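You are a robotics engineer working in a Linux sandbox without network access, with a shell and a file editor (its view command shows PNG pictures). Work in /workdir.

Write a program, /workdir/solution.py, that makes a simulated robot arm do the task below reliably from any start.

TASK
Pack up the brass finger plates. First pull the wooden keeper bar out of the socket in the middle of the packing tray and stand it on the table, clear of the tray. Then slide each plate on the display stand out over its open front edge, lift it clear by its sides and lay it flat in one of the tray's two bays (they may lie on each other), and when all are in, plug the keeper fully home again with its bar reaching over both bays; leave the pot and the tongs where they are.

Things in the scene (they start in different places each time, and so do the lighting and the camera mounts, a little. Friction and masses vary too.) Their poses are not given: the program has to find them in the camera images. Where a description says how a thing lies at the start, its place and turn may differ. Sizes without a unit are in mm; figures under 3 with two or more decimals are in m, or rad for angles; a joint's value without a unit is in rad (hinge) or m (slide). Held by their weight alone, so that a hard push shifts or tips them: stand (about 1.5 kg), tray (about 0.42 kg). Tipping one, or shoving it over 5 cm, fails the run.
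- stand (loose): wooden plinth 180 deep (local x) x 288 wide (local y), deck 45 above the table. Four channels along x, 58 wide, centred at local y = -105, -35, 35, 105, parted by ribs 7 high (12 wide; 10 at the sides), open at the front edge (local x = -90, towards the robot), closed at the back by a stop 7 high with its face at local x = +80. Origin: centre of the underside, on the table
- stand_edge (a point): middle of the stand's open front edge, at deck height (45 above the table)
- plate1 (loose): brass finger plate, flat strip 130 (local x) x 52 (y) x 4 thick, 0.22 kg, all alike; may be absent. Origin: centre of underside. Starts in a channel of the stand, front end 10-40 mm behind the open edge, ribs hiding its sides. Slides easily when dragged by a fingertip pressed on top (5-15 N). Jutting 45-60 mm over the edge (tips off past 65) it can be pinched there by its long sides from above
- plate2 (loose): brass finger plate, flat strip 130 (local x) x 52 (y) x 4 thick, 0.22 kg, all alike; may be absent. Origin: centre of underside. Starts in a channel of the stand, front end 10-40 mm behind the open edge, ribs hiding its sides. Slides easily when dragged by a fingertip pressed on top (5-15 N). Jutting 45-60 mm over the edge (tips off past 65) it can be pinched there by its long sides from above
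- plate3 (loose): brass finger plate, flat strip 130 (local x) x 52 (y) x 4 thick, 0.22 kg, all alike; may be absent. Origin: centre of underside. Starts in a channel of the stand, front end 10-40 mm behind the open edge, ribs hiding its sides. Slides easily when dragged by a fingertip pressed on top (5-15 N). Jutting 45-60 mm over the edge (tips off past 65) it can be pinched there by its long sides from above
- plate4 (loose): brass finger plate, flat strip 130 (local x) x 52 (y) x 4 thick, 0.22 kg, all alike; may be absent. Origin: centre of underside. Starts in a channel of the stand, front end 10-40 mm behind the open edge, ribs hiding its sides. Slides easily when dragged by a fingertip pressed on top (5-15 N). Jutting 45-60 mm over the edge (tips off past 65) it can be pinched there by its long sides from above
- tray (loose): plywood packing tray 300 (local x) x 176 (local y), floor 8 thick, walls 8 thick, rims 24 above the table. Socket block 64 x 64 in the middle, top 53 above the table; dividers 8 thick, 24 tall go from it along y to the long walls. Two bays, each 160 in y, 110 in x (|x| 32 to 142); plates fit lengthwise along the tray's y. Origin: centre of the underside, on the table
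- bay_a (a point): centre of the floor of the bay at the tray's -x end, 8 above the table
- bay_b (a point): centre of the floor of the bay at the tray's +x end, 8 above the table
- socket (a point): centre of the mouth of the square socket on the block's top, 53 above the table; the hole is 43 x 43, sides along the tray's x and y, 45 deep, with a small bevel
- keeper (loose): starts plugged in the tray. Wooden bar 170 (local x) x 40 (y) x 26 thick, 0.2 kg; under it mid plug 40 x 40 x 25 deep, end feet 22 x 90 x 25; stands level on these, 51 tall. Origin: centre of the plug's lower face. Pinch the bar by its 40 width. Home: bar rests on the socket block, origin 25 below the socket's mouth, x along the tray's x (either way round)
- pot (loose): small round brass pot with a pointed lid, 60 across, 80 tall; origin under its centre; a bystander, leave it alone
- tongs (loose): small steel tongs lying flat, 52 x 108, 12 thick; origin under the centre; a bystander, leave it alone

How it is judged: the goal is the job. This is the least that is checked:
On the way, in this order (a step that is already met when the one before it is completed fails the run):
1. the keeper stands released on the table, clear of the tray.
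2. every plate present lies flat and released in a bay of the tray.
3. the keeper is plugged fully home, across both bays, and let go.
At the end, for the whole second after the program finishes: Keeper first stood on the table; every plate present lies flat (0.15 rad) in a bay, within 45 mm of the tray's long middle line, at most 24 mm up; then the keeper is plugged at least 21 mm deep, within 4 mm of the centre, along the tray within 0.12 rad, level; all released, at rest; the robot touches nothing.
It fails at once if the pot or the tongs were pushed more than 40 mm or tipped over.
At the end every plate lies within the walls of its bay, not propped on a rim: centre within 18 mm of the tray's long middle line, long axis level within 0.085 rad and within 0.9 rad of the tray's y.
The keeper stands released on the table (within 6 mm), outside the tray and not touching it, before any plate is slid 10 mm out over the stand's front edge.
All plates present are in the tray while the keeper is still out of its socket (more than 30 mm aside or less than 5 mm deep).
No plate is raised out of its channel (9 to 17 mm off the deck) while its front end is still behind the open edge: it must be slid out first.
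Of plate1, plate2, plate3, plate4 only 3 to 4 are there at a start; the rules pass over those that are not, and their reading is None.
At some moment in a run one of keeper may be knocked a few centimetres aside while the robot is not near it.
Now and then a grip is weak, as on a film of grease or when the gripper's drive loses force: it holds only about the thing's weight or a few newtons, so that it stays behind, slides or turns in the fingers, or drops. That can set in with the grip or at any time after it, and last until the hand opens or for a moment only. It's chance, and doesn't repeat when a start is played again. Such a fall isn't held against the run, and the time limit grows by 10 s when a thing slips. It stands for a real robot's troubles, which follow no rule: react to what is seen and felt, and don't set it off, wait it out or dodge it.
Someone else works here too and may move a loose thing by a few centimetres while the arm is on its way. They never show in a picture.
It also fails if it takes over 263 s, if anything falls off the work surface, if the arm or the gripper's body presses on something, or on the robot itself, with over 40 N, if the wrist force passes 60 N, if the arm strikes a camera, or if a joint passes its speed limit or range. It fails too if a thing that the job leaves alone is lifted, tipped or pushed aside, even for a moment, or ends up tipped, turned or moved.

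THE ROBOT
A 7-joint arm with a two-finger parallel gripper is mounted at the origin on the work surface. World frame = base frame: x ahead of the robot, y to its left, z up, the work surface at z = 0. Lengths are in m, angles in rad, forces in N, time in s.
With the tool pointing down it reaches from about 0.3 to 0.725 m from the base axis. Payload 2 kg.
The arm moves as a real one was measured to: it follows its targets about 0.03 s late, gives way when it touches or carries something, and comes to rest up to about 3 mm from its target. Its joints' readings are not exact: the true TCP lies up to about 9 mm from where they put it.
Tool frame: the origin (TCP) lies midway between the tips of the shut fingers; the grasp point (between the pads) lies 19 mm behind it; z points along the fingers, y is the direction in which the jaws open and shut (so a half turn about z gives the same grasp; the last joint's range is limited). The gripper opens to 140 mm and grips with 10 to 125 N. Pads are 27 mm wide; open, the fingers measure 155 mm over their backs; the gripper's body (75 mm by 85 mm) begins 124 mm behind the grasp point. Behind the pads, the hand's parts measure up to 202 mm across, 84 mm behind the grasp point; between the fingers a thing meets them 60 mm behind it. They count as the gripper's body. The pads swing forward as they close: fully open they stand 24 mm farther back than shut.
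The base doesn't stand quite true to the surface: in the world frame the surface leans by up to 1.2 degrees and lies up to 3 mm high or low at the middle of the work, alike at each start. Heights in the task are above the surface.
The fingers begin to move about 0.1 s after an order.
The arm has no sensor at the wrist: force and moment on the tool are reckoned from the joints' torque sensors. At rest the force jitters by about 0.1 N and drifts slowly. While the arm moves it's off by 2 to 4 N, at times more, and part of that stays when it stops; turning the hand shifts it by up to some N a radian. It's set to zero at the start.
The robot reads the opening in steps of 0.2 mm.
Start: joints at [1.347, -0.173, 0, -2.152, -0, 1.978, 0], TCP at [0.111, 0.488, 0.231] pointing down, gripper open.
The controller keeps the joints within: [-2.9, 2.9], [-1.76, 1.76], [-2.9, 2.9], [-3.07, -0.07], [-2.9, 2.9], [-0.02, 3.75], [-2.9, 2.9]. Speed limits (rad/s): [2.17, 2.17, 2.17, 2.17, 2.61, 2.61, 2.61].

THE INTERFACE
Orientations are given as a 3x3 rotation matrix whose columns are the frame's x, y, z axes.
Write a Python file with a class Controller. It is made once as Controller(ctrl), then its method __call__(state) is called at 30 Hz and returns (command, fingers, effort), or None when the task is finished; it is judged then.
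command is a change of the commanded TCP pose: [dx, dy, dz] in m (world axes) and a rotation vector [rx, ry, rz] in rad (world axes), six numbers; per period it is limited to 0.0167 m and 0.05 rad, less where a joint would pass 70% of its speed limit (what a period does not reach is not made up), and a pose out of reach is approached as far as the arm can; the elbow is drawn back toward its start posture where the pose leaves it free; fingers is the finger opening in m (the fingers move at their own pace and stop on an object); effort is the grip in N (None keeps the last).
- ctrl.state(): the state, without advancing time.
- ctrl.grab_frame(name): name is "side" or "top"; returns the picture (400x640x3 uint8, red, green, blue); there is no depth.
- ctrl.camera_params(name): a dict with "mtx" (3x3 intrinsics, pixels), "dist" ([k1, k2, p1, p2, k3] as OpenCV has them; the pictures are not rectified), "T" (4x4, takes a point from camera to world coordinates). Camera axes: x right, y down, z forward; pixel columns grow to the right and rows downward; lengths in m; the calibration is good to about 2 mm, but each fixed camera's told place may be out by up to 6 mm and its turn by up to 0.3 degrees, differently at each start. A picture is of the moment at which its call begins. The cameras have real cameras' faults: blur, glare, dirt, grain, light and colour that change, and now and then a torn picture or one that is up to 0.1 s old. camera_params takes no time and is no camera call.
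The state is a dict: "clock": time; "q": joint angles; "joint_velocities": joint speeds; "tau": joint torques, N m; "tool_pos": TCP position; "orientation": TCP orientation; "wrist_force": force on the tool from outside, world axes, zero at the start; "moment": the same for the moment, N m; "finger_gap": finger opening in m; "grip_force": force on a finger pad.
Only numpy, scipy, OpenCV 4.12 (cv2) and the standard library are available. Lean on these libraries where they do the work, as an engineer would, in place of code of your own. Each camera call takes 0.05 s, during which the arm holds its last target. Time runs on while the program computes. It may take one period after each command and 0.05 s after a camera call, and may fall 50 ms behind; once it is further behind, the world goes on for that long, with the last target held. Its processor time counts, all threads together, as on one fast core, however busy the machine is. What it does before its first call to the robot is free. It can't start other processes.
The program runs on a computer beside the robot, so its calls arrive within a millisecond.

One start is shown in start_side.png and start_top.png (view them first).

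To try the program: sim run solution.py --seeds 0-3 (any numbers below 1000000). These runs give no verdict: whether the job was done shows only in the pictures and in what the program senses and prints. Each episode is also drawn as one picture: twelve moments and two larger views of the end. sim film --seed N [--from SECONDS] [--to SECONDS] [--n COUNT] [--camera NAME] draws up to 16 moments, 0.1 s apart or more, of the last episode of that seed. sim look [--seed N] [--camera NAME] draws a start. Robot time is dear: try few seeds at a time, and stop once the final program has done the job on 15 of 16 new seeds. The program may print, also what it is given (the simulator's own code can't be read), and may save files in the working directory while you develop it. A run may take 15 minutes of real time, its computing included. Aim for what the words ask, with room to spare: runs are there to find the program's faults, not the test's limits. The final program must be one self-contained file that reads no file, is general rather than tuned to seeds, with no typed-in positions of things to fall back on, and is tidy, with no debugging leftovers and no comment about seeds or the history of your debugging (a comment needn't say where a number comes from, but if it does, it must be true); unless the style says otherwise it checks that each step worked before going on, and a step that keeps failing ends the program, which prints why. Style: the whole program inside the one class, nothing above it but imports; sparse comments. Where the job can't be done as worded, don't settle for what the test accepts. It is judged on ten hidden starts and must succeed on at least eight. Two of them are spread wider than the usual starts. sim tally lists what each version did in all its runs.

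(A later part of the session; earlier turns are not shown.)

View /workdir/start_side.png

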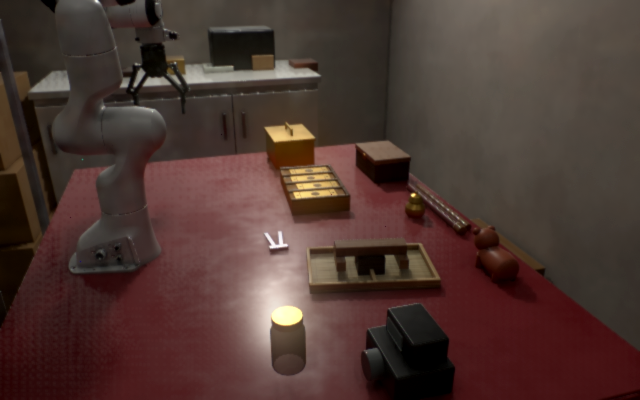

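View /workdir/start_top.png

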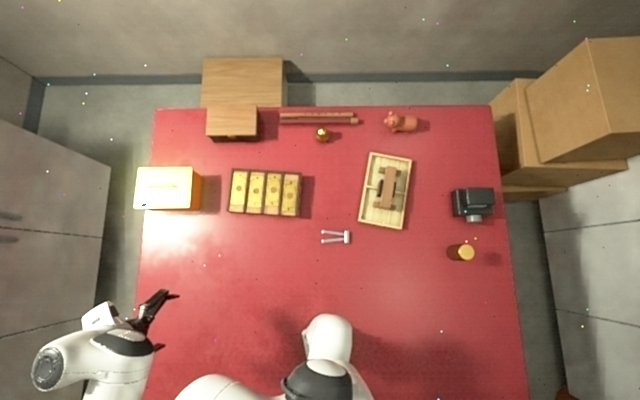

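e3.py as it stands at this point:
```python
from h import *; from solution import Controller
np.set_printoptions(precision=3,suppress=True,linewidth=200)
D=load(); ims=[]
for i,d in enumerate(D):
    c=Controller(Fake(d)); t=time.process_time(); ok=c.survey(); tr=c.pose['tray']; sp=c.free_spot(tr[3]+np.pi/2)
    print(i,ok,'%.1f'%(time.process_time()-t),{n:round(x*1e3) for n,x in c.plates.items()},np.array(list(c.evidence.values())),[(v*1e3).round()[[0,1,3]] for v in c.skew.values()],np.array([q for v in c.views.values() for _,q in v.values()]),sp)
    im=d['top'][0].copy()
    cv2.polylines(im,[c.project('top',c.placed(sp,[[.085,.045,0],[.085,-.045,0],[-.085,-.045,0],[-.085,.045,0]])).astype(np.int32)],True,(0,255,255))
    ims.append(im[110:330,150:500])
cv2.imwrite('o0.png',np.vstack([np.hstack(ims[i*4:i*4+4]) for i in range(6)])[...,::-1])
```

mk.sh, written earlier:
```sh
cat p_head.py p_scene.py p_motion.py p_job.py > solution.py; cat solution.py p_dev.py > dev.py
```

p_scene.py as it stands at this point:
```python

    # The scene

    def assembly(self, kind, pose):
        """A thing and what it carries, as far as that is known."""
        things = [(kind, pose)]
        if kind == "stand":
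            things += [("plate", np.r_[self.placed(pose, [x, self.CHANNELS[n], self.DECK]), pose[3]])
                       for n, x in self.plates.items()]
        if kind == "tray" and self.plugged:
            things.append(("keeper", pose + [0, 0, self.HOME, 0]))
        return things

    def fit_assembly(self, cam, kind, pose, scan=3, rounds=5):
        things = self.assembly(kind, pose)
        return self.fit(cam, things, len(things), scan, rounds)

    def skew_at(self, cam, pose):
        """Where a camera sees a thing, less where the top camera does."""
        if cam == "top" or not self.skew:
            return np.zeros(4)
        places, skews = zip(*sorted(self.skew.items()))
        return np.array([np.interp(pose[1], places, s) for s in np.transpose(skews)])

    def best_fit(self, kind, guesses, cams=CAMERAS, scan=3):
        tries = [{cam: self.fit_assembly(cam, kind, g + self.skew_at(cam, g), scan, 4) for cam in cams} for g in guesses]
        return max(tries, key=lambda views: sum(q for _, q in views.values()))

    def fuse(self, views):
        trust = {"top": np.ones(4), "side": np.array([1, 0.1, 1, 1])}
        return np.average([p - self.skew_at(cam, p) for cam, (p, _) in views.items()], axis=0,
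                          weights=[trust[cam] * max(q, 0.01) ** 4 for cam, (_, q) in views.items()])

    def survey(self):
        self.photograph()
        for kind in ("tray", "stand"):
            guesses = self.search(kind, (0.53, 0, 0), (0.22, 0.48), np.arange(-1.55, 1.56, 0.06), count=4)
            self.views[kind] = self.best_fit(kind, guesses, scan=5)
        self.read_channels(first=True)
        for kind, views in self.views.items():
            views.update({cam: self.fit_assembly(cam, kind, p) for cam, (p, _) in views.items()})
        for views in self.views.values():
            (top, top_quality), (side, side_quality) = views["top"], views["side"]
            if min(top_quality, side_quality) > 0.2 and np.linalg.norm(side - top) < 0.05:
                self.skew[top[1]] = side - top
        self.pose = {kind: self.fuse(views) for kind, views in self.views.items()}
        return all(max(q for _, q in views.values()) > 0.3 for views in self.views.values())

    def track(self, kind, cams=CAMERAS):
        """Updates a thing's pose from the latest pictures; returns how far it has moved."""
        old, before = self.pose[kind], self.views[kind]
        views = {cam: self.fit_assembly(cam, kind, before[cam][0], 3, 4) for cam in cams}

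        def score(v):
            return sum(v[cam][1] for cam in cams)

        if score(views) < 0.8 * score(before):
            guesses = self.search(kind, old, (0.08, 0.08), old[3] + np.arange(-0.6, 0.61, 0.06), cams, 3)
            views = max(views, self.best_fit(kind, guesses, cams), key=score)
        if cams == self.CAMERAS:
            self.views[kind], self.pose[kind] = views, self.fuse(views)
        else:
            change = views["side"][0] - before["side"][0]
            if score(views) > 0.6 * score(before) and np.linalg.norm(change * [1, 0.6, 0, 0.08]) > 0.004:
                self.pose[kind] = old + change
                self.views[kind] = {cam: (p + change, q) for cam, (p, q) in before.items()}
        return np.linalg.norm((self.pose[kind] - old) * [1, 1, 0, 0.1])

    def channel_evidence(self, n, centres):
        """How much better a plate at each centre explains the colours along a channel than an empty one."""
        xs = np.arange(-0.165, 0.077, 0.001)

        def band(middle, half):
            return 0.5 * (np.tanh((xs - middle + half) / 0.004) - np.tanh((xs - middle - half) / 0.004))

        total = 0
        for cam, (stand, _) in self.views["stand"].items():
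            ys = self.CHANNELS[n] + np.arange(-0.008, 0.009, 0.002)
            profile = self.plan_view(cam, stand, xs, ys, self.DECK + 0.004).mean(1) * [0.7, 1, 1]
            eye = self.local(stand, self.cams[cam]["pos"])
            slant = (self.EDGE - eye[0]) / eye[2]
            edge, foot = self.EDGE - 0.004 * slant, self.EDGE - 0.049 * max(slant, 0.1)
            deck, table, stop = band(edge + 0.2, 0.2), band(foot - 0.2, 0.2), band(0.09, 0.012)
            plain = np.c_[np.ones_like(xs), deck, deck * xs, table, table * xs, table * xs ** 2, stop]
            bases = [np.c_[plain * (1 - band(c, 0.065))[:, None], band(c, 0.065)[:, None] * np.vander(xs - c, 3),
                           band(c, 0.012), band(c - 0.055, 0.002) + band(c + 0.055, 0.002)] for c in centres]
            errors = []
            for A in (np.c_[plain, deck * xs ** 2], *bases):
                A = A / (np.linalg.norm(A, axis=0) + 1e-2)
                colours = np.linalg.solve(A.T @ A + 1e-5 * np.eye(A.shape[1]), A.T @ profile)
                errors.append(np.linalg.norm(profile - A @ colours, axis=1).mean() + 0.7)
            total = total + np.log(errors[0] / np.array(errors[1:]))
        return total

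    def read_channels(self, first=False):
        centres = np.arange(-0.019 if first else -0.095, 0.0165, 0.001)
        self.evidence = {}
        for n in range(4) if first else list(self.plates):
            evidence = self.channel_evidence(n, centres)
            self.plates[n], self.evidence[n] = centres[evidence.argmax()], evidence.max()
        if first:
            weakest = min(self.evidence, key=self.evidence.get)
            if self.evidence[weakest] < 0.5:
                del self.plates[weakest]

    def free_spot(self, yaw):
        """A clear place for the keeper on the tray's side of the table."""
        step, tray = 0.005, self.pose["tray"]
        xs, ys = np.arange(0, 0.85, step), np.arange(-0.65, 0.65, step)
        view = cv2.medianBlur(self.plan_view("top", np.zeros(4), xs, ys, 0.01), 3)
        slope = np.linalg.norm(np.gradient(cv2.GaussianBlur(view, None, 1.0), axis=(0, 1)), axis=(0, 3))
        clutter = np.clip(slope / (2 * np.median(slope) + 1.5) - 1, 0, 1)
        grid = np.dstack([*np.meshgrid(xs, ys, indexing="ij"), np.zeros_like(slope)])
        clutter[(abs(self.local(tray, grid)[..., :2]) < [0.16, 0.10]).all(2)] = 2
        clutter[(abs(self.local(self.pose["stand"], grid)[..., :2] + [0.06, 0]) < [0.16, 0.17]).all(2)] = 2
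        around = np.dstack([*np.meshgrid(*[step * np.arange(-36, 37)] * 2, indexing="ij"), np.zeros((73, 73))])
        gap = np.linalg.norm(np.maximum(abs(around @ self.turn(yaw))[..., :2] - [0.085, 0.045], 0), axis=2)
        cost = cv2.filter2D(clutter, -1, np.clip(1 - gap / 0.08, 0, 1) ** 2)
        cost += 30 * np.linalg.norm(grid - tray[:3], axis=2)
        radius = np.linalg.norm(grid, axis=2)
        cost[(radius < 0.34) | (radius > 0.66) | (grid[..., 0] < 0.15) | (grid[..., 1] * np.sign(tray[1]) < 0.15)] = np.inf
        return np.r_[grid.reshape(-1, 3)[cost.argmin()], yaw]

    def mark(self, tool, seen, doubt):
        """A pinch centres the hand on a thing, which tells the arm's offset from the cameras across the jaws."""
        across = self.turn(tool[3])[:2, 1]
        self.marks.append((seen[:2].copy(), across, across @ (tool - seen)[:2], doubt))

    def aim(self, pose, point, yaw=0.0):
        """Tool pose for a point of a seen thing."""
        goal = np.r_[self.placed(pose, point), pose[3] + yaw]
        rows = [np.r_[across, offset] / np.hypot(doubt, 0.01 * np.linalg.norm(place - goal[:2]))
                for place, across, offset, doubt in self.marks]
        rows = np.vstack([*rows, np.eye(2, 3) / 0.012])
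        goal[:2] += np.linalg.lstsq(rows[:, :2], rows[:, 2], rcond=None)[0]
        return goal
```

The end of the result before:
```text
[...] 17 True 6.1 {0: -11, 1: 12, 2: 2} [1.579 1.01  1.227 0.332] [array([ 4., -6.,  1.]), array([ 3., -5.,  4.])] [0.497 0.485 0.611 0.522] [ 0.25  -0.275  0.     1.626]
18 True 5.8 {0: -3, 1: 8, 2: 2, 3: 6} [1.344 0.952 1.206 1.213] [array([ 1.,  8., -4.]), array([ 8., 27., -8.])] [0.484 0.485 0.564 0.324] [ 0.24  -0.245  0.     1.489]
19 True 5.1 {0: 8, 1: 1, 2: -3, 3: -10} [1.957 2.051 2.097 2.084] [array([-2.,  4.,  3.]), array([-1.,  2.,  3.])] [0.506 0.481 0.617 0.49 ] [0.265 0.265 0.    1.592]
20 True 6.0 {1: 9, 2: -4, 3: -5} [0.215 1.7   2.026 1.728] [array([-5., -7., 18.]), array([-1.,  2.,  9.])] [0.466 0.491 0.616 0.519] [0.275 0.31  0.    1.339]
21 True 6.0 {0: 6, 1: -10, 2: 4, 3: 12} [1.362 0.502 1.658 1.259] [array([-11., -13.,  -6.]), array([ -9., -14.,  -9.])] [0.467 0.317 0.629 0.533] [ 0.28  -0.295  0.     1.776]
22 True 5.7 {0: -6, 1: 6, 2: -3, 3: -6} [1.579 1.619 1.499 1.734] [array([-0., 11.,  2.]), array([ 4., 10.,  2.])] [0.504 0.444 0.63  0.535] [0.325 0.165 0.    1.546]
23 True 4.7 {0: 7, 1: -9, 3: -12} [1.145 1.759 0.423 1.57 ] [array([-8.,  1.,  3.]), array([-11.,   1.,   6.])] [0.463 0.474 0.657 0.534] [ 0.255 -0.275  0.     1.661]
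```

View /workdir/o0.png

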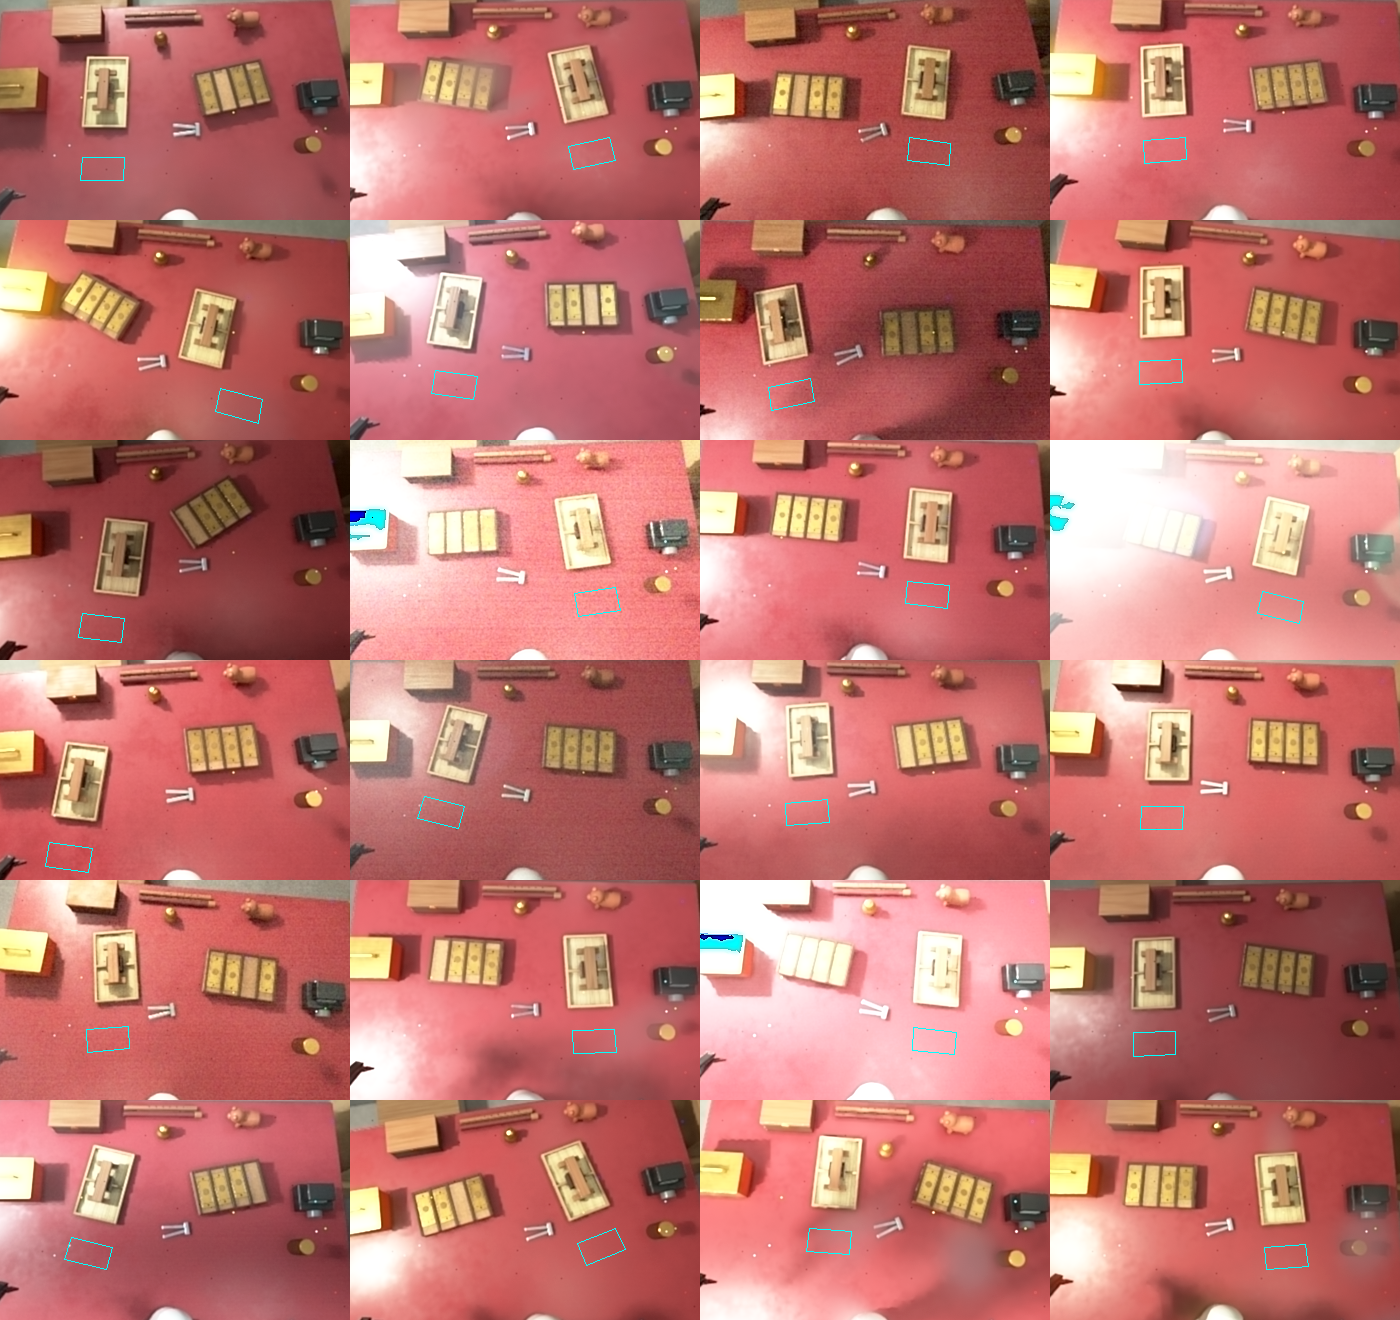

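```bash
cd /workdir; python3 - <<'E'
s=open('p_scene.py').read()
s=s.replace("xs = np.arange(-0.165, 0.077, 0.001)","xs = np.arange(-0.165 if centres[0] < -0.02 else -0.085, 0.075, 0.001)")
s=s.replace("table * xs ** 2, stop]","table * xs ** 2]").replace("deck, table, stop = band(edge + 0.2, 0.2), band(foot - 0.2, 0.2), band(0.09, 0.012)","deck, table = band(edge + 0.2, 0.2), band(foot - 0.2, 0.2)")
open('p_scene.py','w').write(s)
E
sh mk.sh; export OMP_NUM_THREADS=1 OPENBLAS_NUM_THREADS=1; python3 e3.py | cut -d']' -f1;  time sim run dev.py --seeds 2
```

```text
0 True 6.5 {0: -11, 1: 4, 2: 2, 3: -7} [1.06  1.785 1.755 1.499
1 True 6.5 {0: -11, 1: 5, 2: -8, 3: 2} [2.109 2.077 2.075 2.282
2 True 5.8 {0: 3, 1: 3, 2: -4, 3: 0} [2.054 1.992 0.951 2.509
3 True 7.4 {0: -5, 1: -3, 2: 4, 3: -9} [2.041 1.96  2.471 2.266
4 True 6.0 {0: 1, 1: 7, 2: 10, 3: 11} [2.47  2.476 2.395 2.603
5 True 6.6 {0: 10, 1: -3, 2: -1, 3: -7} [1.385 0.679 1.953 2.075
6 True 5.9 {0: 1, 1: 7, 3: -11} [1.535 1.405 0.484 1.687
7 True 6.7 {0: -1, 1: -2, 2: 6, 3: -8} [1.913 2.268 1.872 1.955
8 True 6.8 {0: 1, 1: -3, 2: -11, 3: 3} [1.397 1.538 1.66  0.8  
9 True 6.2 {0: -9, 1: -3, 2: -18, 3: -2} [1.891 1.904 0.929 1.497
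10 True 5.8 {0: -2, 1: -2, 2: -5, 3: -6} [2.712 2.733 2.637 2.924
11 True 5.8 {0: 3, 1: -4, 2: 2, 3: -3} [1.573 1.338 1.378 1.171
12 True 6.8 {0: 7, 1: -6, 2: 9, 3: 9} [1.984 2.295 1.881 1.606
13 True 6.4 {0: 10, 1: -2, 2: -9, 3: 5} [2.179 2.533 2.473 2.572
14 True 6.5 {0: 1, 1: 5, 2: 3, 3: 0} [2.122 2.163 1.924 0.55 
15 True 6.3 {0: 7, 1: -4, 2: -2, 3: -10} [2.114 2.344 2.492 2.391
16 True 6.7 {0: 7, 1: 2, 2: -8, 3: -5} [2.071 0.657 2.42  2.156
17 True 6.4 {0: -11, 1: 11, 2: 2, 3: -6} [1.909 1.326 1.657 0.552
18 True 6.2 {0: -3, 1: 8, 2: 2, 3: 6} [2.047 1.595 1.78  1.837
19 True 6.5 {0: 8, 1: 1, 2: -2, 3: -10} [2.31  2.437 2.411 2.367
20 True 6.0 {0: 4, 1: 9, 2: -4, 3: -5} [0.529 2.33  2.597 2.701
21 True 6.6 {0: 6, 1: -2, 2: 4, 3: 12} [1.844 0.717 2.249 1.655
22 True 6.7 {0: -6, 1: 6, 2: -3, 3: -6} [1.926 2.011 1.885 2.181
23 True 4.7 {0: 8, 1: -9, 2: -8, 3: -12} [1.595 2.085 0.504 1.898
seed 2: stopped at 258.01 s: the program stopped with an error, or used up its computing time (258.01 s, 9.06 s of it while the program computed)
  peaks (forces smoothed over 0.04 s; joint_speed as a share of its limit): {'wrist_N': 14.7, 'joint_speed': 0.47}; upsets: ['keeper knocked at 44.2 s']
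  printed:
    Traceback (most recent call last):
      File "/workdir/dev.py", line 631, in __call__
        pickle.dump((s.log,s.shots),open(fn,'wb'))
        ~~~~~~~~~~~^^^^^^^^^^^^^^^^^^^^^^^^^^^^^^^
    OSError: [Errno 27] File too large
    0.0 survey {'tray': array([ 0.5661, -0.2432,  0.    , -0.2269]), 'stand': array([ 0.5525,  0.2463,  0.    , -0.1619])} {0: np.float64(0.00300000000000002), 1: np.float64(0.00300000000000002), 2: np.float64(-0.003999999999999986), 3: np.float64(1.734723475976807e-17)} {0: np.float64(2.050149682710143), 1: np.float64(1.9984793629673927), 2: np.float64(0.9536154799282467), 3: np.float64(2.5080053458406413)}
    20.1 look {'tray': [568.0, -237.8, -225.4, 0.48, 0.38], 'stand': [552.5, 246.3, -162.4, 0.62, 0.33], 'keeper': [286.0, -210.0, -1794.8, 0.59, 0.47]} {0: (2, 1.65), 1: (2, 1.64), 2: (-4, 0.66), 3: (0, 1.93)} deck 45.0
    20.1 mark [0.2264 0.974 ] -8.7
    20.1 mark [ 0.9737 -0.2279] -8.5
    30.4 look {'tray': [568.1, -237.5, -225.3, 0.48, 0.38], 'stand': [552.1, 246.3, -161.8, 0.56, 0.32], 'keeper': [285.9, -209.9, -1793.0, 0.6, 0.47]} {0: (2, 1.61), 1: (3, 1.61), 2: (-4, 0.72), 3: (0, 1.94)} deck 40.9
    40.2 look {'tray': [568.1, -237.4, -225.3, 0.47, 0.38], 'stand': [552.2, 246.2, -161.9, 0.56, 0.32], 'keeper': [286.1, -209.9, -1793.4, 0.6, 0.47]} {0: (3, 1.66), 1: (3, 1.62), 2: (-4, 0.71), 3: (0, 1.94)} deck 41.0
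    50.1 look {'tray': [568.1, -237.4, -225.2, 0.47, 0.38], 'stand': [552.1, 246.4, -161.9, 0.56, 0.32], 'keeper': [327.1, -233.5, -1794.7, 0.6, 0.45]} {0: (3, 1.59), 1: (3, 1.6), 2: (-4, 0.62), 3: (0, 1.99)} deck 40.9
    60.1 look {'tray': [568.1, -237.5, -225.2, 0.48, 0.38], 'stand': [552.1, 246.3, -162.2, 0.56, 0.32], 'keeper': [327.1, -233.4, -1793.6, 0.59, 0.45]} {0: (3, 1.57), 1: (3, 1.53), 2: (-4, 0.65), 3: (0, 1.93)} deck 41.0
    70.0 look {'tray': [568.1, -237.5, -225.2, 0.47, 0.38], 'stand': [552.2, 246.3, -161.7, 0.56, 0.32], 'keeper': [327.0, -233.5, -1795.9, 0.6, 0.45]} {0: (2, 1.65), 1: (3, 1.59), 2: (-4, 0.7), 3: (0, 1.94)} deck 40.9
    80.0 look {'tray': [568.2, -237.4, -225.3, 0.48, 0.38], 'stand': [552.1, 246.2, -162.2, 0.56, 0.32], 'keeper': [327.1, -233.3, -1796.3, 0.6, 0.45]} {0: (3, 1.64), 1: (3, 1.59), 2: (-5, 0.71), 3: (0, 1.9)} deck 41.0
    89.8 look {'tray': [568.1, -237.4, -225.1, 0.47, 0.38], 'stand': [552.0, 246.2, -162.5, 0.56, 0.32], 'keeper': [327.0, -233.4, -1795.8, 0.61, 0.45]} {0: (3, 1.63), 1: (3, 1.58), 2: (-5, 0.65), 3: (0, 1.9)} deck 41.0
    99.6 look {'tray': [568.1, -237.4, -224.8, 0.47, 0.38], 'stand': [552.1, 246.3, -162.1, 0.56, 0.32], 'keeper': [327.1, -233.4, -1796.6, 0.6, 0.45]} {0: (3, 1.56), 1: (3, 1.58), 2: (-4, 0.59), 3: (0, 1.93)} deck 40.9
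    109.5 look {'tray': [568.1, -237.5, -225.0, 0.48, 0.38], 'stand': [552.0, 246.2, -161.8, 0.56, 0.32], 'keeper': [327.1, -233.3, -1794.5, 0.6, 0.45]} {0: (3, 1.62), 1: (3, 1.59), 2: (-4, 0.6), 3: (0, 1.86)} deck 40.9
    119.4 look {'tray': [568.1, -237.5, -224.8, 0.47, 0.38], 'stand': [552.0, 246.2, -161.6, 0.55, 0.32], 'keeper': [327.2, -233.3, -1797.8, 0.59, 0.45]} {0: (2, 1.63), 1: (3, 1.56), 2: (-5, 0.64), 3: (0, 1.93)} deck 41.0
    129.4 look {'tray': [568.1, -237.5, -225.2, 0.48, 0.38], 'stand': [552.1, 246.1, -162.0, 0.56, 0.32], 'keeper': [327.2, -233.5, -1796.1, 0.6, 0.45]} {0: (3, 1.64), 1: (3, 1.61), 2: (-4, 0.66), 3: (0, 1.85)} deck 40.9
    139.3 look {'tray': [568.2, -237.5, -225.1, 0.47, 0.38], 'stand': [552.0, 246.2, -162.0, 0.56, 0.32], 'keeper': [327.1, -233.4, -1795.1, 0.6, 0.45]} {0: (3, 1.61), 1: (3, 1.53), 2: (-5, 0.68), 3: (0, 1.88)} deck 40.9
    149.2 look {'tray': [568.2, -237.5, -225.2, 0.47, 0.38], 'stand': [552.2, 246.2, -162.1, 0.56, 0.32], 'keeper': [327.0, -233.3, -1795.2, 0.6, 0.45]} {0: (2, 1.61), 1: (3, 1.6), 2: (-4, 0.58), 3: (0, 1.95)} deck 40.9
    159.1 look {'tray': [568.1, -237.5, -225.4, 0.48, 0.38], 'stand': [552.1, 246.2, -161.8, 0.56, 0.32], 'keeper': [327.2, -233.3, -1795.1, 0.6, 0.45]} {0: (2, 1.62), 1: (3, 1.6), 2: (-4, 0.7), 3: (0, 1.91)} deck 41.0
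    169.1 look {'tray': [568.1, -237.4, -225.2, 0.48, 0.38], 'stand': [552.1, 246.2, -162.3, 0.56, 0.32], 'keeper': [327.1, -233.3, -1796.2, 0.61, 0.45]} {0: (3, 1.62), 1: (3, 1.57), 2: (-4, 0.64), 3: (0, 1.88)} deck 41.0
    178.9 look {'tray': [568.2, -237.5, -225.2, 0.47, 0.38], 'stand': [552.0, 246.3, -162.8, 0.55, 0.32], 'keeper': [327.1, -233.3, -1798.1, 0.59, 0.45]} {0: (3, 1.62), 1: (3, 1.56), 2: (-4, 0.74), 3: (0, 1.89)} deck 40.9
    188.8 look {'tray': [568.1, -237.5, -225.1, 0.47, 0.38], 'stand': [552.1, 246.3, -162.2, 0.56, 0.32], 'keeper': [327.0, -233.2, -1795.9, 0.61, 0.45]} {0: (3, 1.64), 1: (3, 1.61), 2: (-4, 0.62), 3: (0, 1.91)} deck 40.9
    198.7 look {'tray': [568.1, -237.4, -225.1, 0.48, 0.38], 'stand': [552.1, 246.2, -162.5, 0.56, 0.32], 'keeper': [327.1, -233.5, -1796.0, 0.6, 0.45]} {0: (2, 1.59), 1: (3, 1.62), 2: (-4, 0.68), 3: (0, 1.87)} deck 41.0
    208.8 look {'tray': [568.1, -237.4, -225.4, 0.47, 0.38], 'stand': [552.0, 246.2, -161.7, 0.56, 0.32], 'keeper': [327.1, -233.4, -1795.6, 0.6, 0.45]} {0: (3, 1.59), 1: (3, 1.6), 2: (-4, 0.63), 3: (0, 1.89)} deck 41.0
    218.6 look {'tray': [568.1, -237.5, -224.9, 0.48, 0.38], 'stand': [552.1, 246.1, -162.1, 0.56, 0.32], 'keeper': [327.0, -233.3, -1796.4, 0.61, 0.45]} {0: (2, 1.59), 1: (3, 1.6), 2: (-4, 0.68), 3: (0, 1.92)} deck 40.9
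    228.4 look {'tray': [568.1, -237.5, -224.8, 0.47, 0.38], 'stand': [552.2, 246.2, -161.8, 0.55, 0.32], 'keeper': [327.1, -233.2, -1795.5, 0.61, 0.45]} {0: (2, 1.64), 1: (3, 1.6), 2: (-4, 0.67), 3: (0, 1.91)} deck 40.9
    238.3 look {'tray': [568.1, -237.5, -225.4, 0.48, 0.38], 'stand': [552.1, 246.2, -162.0, 0.56, 0.32], 'keeper': [327.0, -233.3, -1796.1, 0.59, 0.45]} {0: (2, 1.63), 1: (3, 1.55), 2: (-4, 0.67), 3: (0, 1.87)} deck 41.0
    248.2 look {'tray': [568.1, -237.5, -225.0, 0.48, 0.38], 'stand': [552.1, 246.2, -162.1, 0.56, 0.32], 'keeper': [327.0, -233.3, -1794.7, 0.6, 0.45]} {0: (3, 1.63), 1: (3, 1.63), 2: (-4, 0.7), 3: (0, 1.93)} deck 41.0
    /workdir/d/r17992277415.pkl
seed 2 drawn, picture: /workdir/pics/film_27_2.png
1 run

real	10m46.307s
user	0m0.046s
sys	0m0.025s
```

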